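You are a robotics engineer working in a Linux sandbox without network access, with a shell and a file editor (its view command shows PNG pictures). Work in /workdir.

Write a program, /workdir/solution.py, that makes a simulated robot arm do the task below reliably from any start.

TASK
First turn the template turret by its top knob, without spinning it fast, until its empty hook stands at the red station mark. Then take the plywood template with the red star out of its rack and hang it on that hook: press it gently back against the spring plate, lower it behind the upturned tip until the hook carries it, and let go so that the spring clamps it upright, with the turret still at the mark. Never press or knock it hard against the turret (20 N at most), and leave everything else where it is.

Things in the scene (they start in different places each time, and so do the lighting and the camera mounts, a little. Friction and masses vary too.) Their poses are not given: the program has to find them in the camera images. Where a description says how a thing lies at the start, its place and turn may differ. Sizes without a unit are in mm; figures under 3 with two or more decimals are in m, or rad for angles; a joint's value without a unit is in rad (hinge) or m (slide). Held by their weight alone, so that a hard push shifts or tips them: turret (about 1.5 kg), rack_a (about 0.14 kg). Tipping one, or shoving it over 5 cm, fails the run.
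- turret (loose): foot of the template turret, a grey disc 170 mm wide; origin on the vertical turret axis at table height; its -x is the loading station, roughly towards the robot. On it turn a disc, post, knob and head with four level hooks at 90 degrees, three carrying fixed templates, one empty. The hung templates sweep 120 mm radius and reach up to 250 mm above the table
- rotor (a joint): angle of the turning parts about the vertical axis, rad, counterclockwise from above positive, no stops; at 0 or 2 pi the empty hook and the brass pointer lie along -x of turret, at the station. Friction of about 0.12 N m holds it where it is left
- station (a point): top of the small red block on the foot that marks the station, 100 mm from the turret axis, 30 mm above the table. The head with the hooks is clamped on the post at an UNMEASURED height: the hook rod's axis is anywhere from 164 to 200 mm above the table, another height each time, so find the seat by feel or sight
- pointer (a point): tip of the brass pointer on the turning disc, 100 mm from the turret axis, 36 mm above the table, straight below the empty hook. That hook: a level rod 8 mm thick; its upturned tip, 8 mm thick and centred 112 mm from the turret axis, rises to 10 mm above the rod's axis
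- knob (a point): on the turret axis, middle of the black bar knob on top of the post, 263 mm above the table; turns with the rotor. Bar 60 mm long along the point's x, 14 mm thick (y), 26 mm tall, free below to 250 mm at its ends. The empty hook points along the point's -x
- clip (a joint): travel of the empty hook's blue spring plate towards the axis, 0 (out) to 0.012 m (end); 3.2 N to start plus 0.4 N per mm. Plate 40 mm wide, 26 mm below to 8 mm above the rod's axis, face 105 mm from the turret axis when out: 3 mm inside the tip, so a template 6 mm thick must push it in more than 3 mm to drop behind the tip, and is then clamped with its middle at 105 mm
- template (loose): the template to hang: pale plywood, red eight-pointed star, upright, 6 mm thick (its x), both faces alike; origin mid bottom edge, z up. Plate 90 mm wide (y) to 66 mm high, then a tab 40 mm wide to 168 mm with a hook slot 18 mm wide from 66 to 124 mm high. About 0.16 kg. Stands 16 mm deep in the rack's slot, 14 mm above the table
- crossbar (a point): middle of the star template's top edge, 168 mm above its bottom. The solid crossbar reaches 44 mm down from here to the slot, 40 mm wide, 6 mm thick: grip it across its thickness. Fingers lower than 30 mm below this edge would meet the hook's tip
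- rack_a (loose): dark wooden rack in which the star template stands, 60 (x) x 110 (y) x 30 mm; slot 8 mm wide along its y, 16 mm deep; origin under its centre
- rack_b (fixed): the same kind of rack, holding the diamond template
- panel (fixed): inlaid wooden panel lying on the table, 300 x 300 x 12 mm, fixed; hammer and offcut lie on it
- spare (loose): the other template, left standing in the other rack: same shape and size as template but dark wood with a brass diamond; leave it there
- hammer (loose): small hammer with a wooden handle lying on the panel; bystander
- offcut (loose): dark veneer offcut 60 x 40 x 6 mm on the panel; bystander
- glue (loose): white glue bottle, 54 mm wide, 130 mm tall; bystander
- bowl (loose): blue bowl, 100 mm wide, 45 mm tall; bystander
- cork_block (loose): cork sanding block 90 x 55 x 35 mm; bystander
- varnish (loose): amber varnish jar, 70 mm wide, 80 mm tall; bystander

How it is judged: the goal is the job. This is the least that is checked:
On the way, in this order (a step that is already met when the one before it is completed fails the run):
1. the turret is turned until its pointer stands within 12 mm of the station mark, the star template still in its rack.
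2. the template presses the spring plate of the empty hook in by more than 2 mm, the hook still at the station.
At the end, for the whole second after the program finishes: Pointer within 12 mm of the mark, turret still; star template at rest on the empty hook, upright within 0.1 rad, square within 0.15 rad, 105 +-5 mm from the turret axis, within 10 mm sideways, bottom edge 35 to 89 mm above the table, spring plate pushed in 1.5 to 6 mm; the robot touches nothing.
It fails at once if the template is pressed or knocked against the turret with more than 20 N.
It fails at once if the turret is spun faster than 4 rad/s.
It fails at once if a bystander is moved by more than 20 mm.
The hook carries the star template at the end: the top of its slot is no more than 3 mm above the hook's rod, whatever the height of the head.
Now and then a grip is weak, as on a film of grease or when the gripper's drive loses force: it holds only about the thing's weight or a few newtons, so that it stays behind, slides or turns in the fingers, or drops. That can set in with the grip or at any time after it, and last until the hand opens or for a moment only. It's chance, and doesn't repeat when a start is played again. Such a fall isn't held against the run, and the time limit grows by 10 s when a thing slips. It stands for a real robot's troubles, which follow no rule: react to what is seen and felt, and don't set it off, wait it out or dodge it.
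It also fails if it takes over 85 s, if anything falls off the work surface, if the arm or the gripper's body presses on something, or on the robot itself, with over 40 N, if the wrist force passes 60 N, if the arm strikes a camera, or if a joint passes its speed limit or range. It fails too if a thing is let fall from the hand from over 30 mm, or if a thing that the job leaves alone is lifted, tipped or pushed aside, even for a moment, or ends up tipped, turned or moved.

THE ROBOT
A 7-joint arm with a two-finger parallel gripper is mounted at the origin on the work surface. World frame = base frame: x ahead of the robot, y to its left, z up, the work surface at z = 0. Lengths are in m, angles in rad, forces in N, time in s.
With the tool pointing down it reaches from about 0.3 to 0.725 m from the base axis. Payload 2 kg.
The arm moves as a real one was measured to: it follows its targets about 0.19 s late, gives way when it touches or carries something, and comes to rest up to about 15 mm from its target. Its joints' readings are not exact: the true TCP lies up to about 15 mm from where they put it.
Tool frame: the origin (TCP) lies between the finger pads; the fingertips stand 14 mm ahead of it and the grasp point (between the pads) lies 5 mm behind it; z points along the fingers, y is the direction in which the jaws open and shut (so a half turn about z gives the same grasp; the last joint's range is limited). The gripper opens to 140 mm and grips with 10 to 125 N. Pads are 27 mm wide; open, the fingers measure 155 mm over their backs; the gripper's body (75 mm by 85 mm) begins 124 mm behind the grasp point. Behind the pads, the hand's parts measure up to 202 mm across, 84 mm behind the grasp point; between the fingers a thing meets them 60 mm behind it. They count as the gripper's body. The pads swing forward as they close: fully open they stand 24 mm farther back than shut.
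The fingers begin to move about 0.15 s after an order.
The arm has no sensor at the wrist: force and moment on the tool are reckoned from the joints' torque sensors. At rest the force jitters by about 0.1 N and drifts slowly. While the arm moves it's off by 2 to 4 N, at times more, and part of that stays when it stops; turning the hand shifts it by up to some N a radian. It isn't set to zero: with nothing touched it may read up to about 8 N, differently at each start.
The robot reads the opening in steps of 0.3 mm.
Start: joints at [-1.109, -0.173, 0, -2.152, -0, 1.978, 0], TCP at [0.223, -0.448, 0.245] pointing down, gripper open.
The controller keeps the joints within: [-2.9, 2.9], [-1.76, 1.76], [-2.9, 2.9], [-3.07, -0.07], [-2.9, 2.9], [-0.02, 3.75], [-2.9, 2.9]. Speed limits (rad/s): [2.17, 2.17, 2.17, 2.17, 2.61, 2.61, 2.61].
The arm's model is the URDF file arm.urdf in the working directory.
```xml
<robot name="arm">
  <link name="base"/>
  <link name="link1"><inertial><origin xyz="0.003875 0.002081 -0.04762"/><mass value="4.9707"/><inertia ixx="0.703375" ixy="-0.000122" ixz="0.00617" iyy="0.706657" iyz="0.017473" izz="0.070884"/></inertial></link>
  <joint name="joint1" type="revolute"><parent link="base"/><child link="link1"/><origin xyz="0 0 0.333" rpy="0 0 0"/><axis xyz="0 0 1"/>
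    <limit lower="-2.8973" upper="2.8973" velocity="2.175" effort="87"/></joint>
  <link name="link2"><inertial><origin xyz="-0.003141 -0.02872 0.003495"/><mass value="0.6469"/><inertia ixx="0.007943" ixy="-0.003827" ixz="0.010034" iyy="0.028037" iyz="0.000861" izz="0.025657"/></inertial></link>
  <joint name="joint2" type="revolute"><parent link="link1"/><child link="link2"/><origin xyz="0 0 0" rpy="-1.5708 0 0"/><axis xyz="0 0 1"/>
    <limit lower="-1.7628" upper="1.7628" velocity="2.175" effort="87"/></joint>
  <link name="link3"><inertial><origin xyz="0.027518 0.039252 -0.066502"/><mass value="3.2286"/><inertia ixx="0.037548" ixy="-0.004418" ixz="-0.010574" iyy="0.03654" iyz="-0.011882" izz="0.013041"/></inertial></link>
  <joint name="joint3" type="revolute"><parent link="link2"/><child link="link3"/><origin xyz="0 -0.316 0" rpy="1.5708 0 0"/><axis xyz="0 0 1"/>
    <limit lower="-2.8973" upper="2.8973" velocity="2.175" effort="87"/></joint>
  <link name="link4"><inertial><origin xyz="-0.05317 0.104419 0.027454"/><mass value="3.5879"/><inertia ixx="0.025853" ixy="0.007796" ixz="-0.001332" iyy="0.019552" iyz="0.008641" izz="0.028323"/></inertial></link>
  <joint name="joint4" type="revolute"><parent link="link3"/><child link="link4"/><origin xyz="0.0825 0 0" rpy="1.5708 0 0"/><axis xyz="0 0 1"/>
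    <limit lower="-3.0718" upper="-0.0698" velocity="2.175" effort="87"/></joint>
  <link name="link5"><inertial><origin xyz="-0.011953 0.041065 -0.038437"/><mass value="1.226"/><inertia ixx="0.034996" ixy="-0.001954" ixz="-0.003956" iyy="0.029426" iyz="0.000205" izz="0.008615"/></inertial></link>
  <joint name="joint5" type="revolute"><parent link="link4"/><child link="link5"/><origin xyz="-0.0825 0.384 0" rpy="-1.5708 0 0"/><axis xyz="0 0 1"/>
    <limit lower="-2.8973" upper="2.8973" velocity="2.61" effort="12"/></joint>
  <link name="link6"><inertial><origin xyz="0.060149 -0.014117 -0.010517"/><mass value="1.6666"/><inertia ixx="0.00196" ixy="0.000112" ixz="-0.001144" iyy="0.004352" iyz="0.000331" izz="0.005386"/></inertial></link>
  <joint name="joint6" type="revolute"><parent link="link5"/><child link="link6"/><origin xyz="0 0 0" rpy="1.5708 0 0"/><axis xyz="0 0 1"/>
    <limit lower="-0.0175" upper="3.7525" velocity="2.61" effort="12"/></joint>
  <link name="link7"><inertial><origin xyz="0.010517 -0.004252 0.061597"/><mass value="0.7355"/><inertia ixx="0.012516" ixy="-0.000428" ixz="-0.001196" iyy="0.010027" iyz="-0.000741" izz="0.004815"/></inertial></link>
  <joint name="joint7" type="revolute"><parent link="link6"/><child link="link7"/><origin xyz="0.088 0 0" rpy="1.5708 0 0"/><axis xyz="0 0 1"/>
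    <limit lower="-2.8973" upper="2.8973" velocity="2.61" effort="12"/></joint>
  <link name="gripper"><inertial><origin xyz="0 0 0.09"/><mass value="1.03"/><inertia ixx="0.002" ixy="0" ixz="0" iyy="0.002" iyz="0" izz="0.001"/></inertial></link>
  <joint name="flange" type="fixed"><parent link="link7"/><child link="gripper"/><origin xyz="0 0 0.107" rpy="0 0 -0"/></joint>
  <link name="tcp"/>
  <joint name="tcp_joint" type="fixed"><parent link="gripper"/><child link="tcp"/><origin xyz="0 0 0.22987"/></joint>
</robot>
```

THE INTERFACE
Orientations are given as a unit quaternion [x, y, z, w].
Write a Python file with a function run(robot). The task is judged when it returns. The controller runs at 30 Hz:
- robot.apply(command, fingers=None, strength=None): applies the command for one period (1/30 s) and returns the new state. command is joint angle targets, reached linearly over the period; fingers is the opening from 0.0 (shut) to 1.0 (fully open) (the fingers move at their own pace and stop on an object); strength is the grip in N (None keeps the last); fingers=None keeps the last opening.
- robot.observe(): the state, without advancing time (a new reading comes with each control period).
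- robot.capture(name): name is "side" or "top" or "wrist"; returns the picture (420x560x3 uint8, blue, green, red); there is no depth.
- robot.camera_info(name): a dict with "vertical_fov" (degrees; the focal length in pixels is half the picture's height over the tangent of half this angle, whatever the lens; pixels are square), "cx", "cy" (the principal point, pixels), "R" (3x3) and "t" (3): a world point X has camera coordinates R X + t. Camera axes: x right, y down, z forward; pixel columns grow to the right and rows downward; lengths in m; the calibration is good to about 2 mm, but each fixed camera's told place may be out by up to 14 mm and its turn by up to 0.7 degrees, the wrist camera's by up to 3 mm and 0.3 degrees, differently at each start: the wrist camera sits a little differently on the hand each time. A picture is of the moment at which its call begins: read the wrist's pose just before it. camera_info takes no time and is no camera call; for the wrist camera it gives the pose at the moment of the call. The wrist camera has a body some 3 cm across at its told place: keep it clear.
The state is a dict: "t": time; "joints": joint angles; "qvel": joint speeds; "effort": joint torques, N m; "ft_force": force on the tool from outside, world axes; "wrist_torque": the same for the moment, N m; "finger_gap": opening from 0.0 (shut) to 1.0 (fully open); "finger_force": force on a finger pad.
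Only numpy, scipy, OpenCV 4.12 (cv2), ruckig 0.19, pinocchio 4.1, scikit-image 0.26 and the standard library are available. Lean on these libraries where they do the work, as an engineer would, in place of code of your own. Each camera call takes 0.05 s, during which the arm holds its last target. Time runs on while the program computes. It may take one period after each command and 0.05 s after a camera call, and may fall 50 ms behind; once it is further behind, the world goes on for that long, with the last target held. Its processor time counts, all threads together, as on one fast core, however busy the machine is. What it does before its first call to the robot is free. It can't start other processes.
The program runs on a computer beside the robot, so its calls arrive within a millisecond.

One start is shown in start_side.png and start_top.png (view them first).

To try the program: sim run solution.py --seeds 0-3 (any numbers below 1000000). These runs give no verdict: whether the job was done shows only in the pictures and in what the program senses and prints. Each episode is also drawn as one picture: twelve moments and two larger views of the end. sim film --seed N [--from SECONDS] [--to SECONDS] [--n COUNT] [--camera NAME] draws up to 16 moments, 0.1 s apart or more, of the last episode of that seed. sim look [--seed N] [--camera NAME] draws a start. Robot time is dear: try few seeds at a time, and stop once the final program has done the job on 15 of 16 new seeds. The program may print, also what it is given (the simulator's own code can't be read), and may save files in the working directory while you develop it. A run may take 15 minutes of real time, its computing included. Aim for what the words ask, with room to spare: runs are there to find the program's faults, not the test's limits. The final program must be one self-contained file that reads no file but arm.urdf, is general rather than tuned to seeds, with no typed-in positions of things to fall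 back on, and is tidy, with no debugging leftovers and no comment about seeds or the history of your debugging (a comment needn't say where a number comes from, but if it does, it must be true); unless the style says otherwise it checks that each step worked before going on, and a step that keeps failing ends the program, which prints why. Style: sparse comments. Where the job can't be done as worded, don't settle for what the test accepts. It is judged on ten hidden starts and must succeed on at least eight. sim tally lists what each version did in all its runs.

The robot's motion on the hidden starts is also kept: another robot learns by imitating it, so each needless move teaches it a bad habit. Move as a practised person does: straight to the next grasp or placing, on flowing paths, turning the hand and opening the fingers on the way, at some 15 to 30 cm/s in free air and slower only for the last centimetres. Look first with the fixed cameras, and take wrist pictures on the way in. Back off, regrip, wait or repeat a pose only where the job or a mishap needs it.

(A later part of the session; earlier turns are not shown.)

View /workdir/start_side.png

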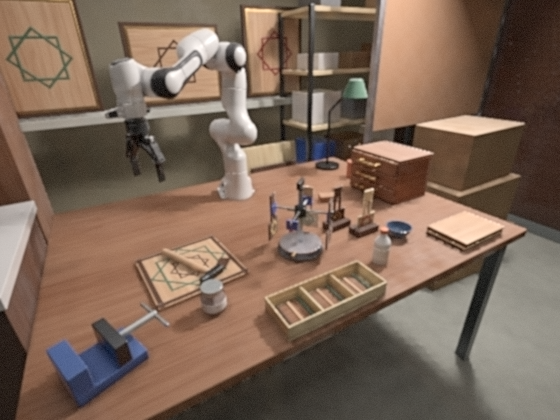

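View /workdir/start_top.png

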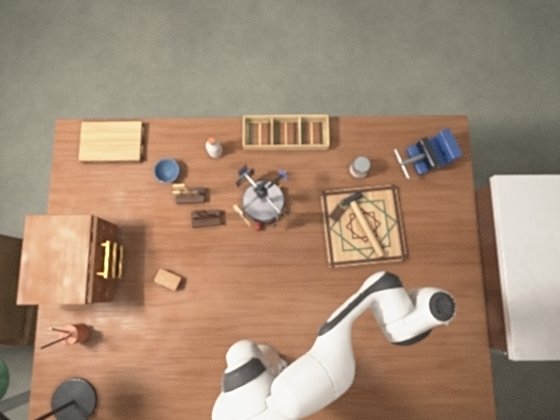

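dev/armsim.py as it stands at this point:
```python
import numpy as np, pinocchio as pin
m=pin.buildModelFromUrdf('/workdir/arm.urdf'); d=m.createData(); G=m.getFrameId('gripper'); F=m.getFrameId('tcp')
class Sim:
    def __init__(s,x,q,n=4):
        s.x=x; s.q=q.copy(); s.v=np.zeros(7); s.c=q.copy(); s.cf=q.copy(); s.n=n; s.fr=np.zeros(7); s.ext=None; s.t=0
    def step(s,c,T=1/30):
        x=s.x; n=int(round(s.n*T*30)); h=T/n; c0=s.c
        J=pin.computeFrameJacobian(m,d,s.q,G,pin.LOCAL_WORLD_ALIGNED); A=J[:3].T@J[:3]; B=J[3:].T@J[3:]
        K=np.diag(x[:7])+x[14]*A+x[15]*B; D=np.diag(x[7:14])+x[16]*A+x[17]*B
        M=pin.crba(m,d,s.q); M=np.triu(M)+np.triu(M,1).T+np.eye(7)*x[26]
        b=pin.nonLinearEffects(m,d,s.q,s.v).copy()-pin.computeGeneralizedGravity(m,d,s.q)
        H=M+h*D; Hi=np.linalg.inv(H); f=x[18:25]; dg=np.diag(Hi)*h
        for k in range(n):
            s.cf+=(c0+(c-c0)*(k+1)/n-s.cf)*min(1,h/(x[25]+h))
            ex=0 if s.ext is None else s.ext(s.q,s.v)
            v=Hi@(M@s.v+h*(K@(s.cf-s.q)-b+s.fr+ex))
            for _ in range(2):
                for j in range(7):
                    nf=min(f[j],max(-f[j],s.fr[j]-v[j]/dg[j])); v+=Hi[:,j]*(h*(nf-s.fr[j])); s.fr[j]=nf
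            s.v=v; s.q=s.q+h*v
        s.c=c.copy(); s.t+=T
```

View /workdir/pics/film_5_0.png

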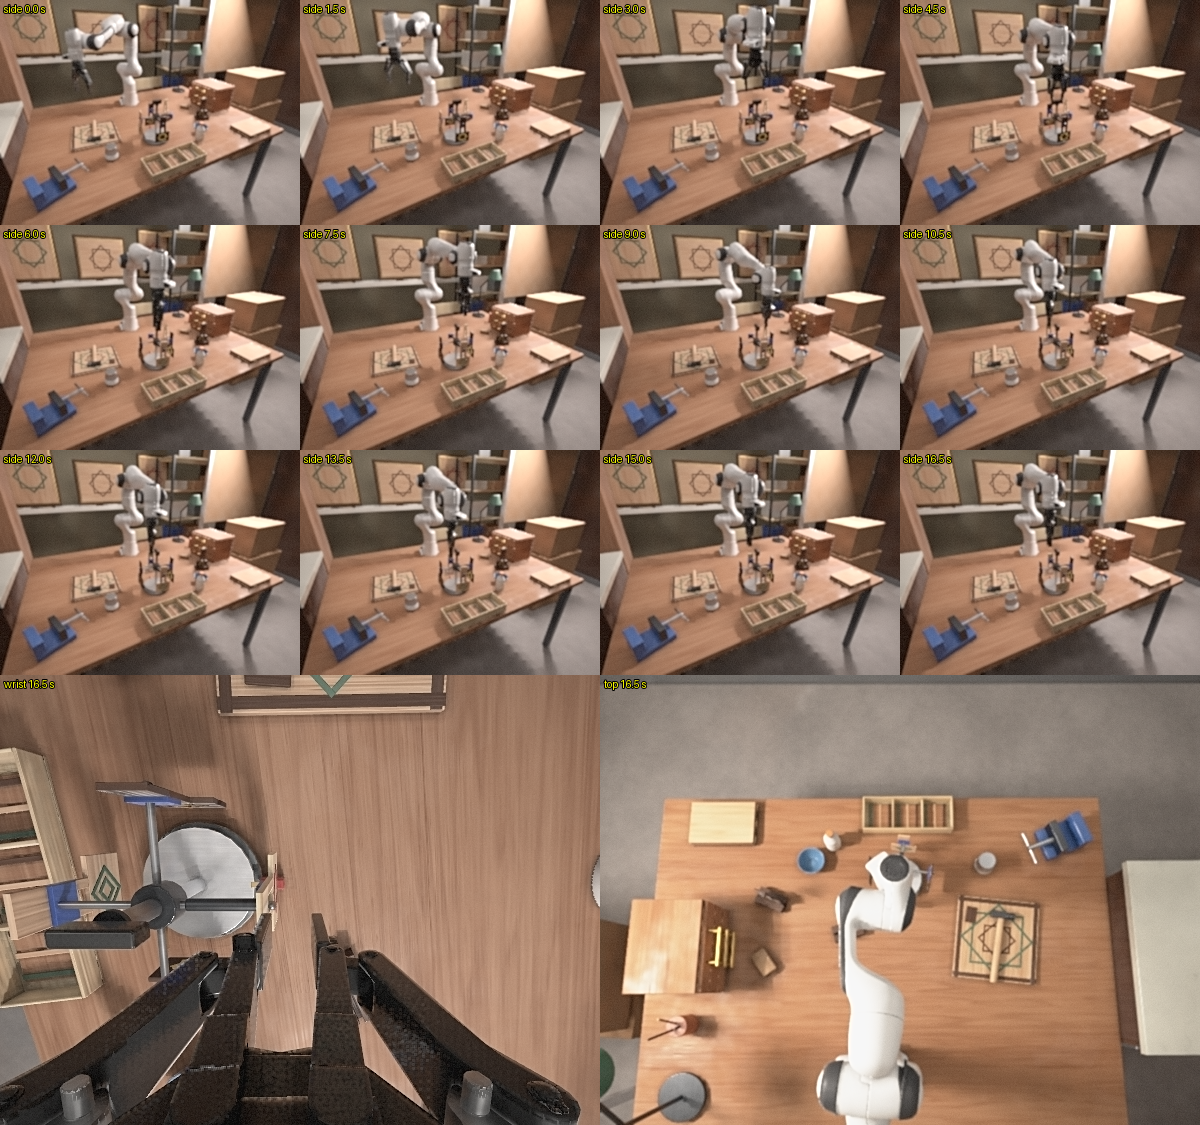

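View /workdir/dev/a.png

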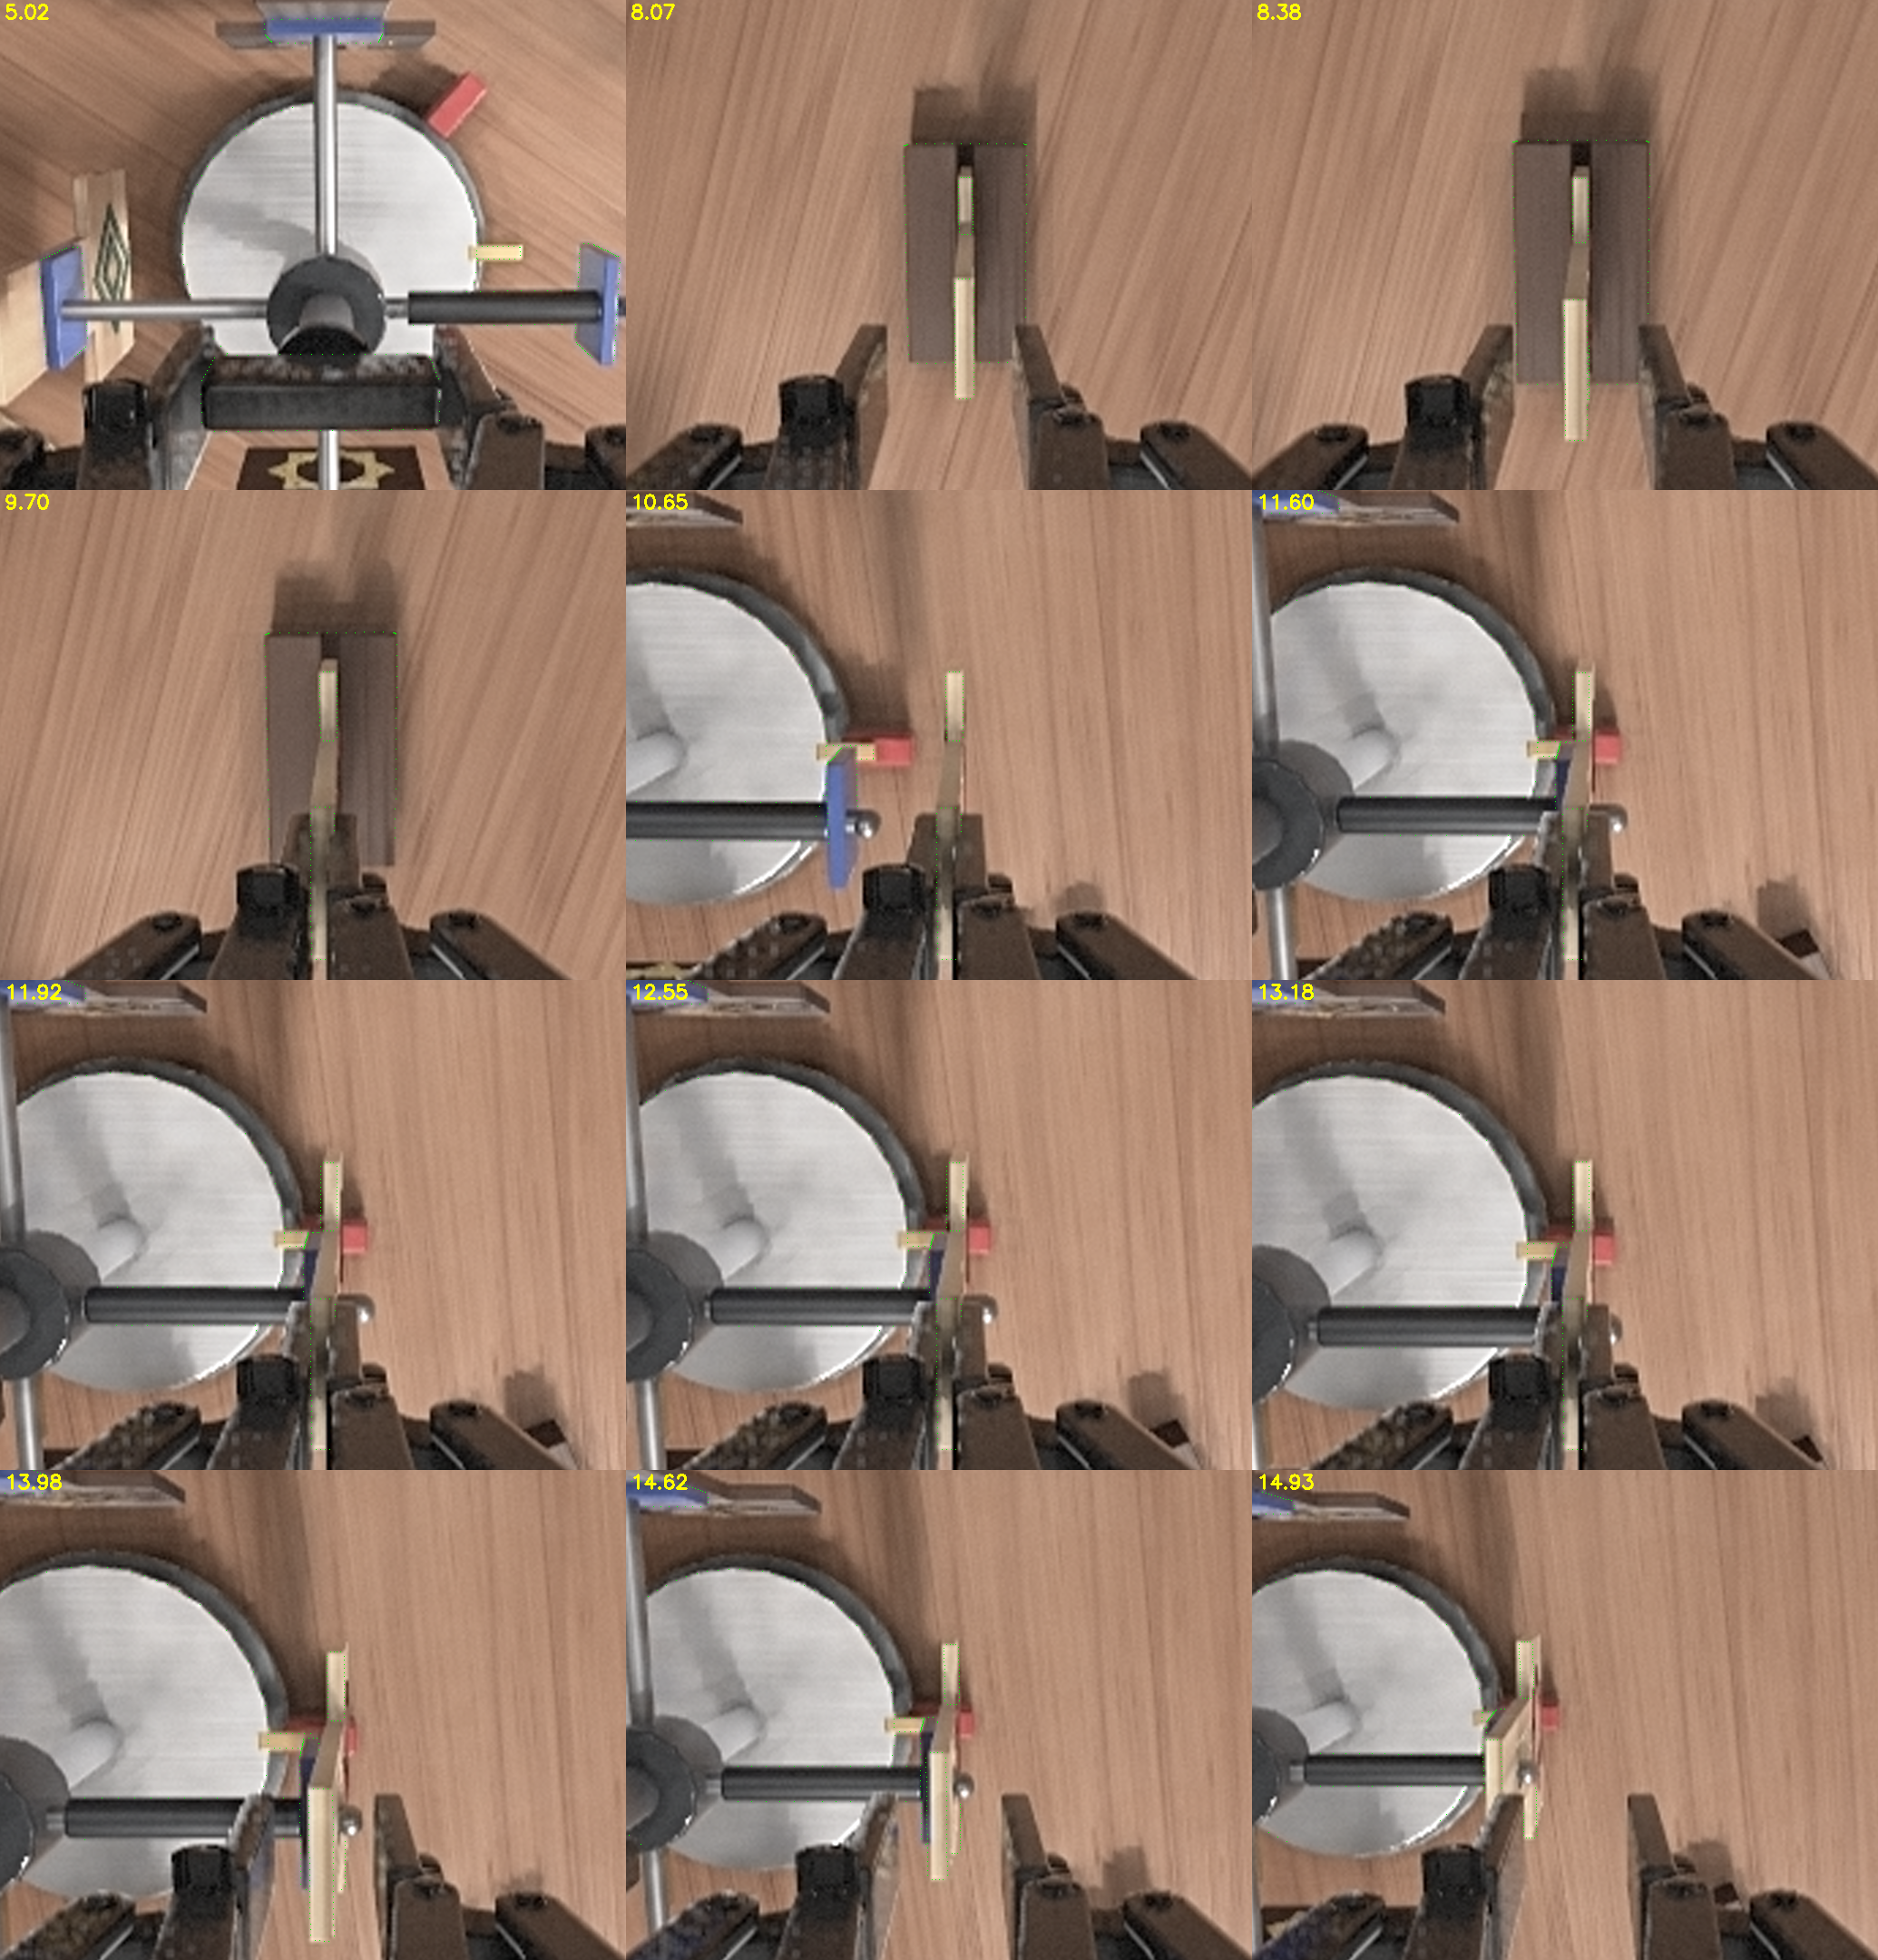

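```bash
cd /workdir; cat > dev/id4.py <<'E'
import os; os.environ['OMP_NUM_THREADS']='1';os.environ['OPENBLAS_NUM_THREADS']='1'
import pickle,glob,sys; sys.path.insert(0,'dev')
from armsim import *
from scipy.optimize import least_squares
from multiprocessing import Pool
np.set_printoptions(precision=3,suppress=True,linewidth=200)
L=[[(c,s,1) for _,c,s in pickle.load(open(p,'rb'))[0]] for p in sorted(glob.glob('dev/p1_1*'))[:1]]
for p in sorted(glob.glob('dev/runs/*'))[:int(sys.argv[1])]:
    log=pickle.load(open(p,'rb'))[0]; n=next((i for i,l in enumerate(log) if l['held']),len(log))
    L.append([(l['c'],l['s'],2*(l['s']['finger_force']<1)) for l in log[:n]])
x0=np.r_[25,25,40,20,30,23,10,3,6,4,4,3,2,1,400,10,35,1.5,.7,.75,.7,1,.45,.42,.3,0.04,0.1,0.05]
def res(z):
    x=x0*np.exp(z); o=[]
    for log in L:
        T=[log[0][1]['t']-1];C=[log[0][1]['joints']]
        for c,st,w in log:
            if st['t']-T[-1]>.035: T.append(st['t']-1/30); C.append(C[-1])
            T.append(st['t']); C.append(c)
        C=np.array(C); s=Sim(x,log[0][1]['joints'],2); t=log[0][1]['t']
        tt=t+np.arange(1,int((T[-1]-t)*60)+3)/60; CC=np.array([np.interp(tt-x[27],T,c) for c in C.T]).T; Q=[]
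        for c in CC: s.step(c,1/60); Q.append(s.q)
        ts=[st['t'] for _,st,_ in log]; o.append((np.array([np.interp(ts,tt,q) for q in np.array(Q).T]).T-[st['joints'] for _,st,_ in log])*np.array([w for _,_,w in log])[:,None])
    return np.r_[np.concatenate(o).ravel()*1e3,z*8]
P=Pool(4)
def jac(z):
    r=P.map(res,[z]+[z+.01*e for e in np.eye(len(z))]); return (np.array(r[1:])-r[0]).T/.01
r=least_squares(res,np.zeros(len(x0)),jac,max_nfev=25,loss='soft_l1',f_scale=3); x=x0*np.exp(r.x); print(x[:7],x[7:14],x[14:18],x[18:25],x[25:],sep='\n'); print(r.fun[:-28].reshape(-1,7).std(0)); np.save('dev/arm2.npy',x)
E
time python dev/id4.py 1
```

```text
[38.301 14.811 58.696 26.061 30.158 20.997  9.158]
[5.005 5.957 4.323 5.493 2.681 2.239 1.162]
[391.314  11.816  35.373   1.581]
[0.877 0.875 0.571 1.075 0.893 0.413 0.33 ]
[0.017 0.033 0.068]
[0.956 4.469 0.711 1.685 0.084 2.468 0.97 ]

real	0m29.696s
user	1m36.970s
sys	0m0.250s
```

```bash
cd /workdir; python - <<'E'
s=open('dev/id4.py').read()
s=s.replace("x0=np.r_[25,25,40,20,30,23,10,3,6,4,4,3,2,1,400,10,35,1.5,.7,.75,.7,1,.45,.42,.3,0.04,0.1,0.05]","x0=np.r_[40,30,50,25,35,25,10,4,6,5,5,3,2,1,400,15,37,2,.9,1,.7,1,.7,.45,.33,0.01,0.05,0.07,[1]*7]")
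s=s.replace("t=log[0][1]['t']\n","t=log[0][1]['t']; s.ext=lambda q,v:z[28:35]*2\n").replace("z*8]","z*25]").replace("[:-28]","[:-35]").replace("x[25:],sep","x[25:28],r.x[28:]*2,sep")
open('dev/id4.py','w').write(s)
E
time python dev/id4.py 1
```

```text
[43.219 26.028 50.078 24.277 32.269 26.033 10.137]
[5.328 6.957 5.298 5.703 3.013 2.432 1.258]
[413.298  15.454  35.433   1.958]
[0.913 1.083 0.565 0.99  0.686 0.651 0.4  ]
[0.01  0.027 0.079]
[-0.053  0.896 -0.143 -0.458  0.333  0.011  0.004]
[0.95  1.592 0.638 1.063 0.123 1.518 1.026]

real	0m40.959s
user	2m9.801s
sys	0m0.195s
```

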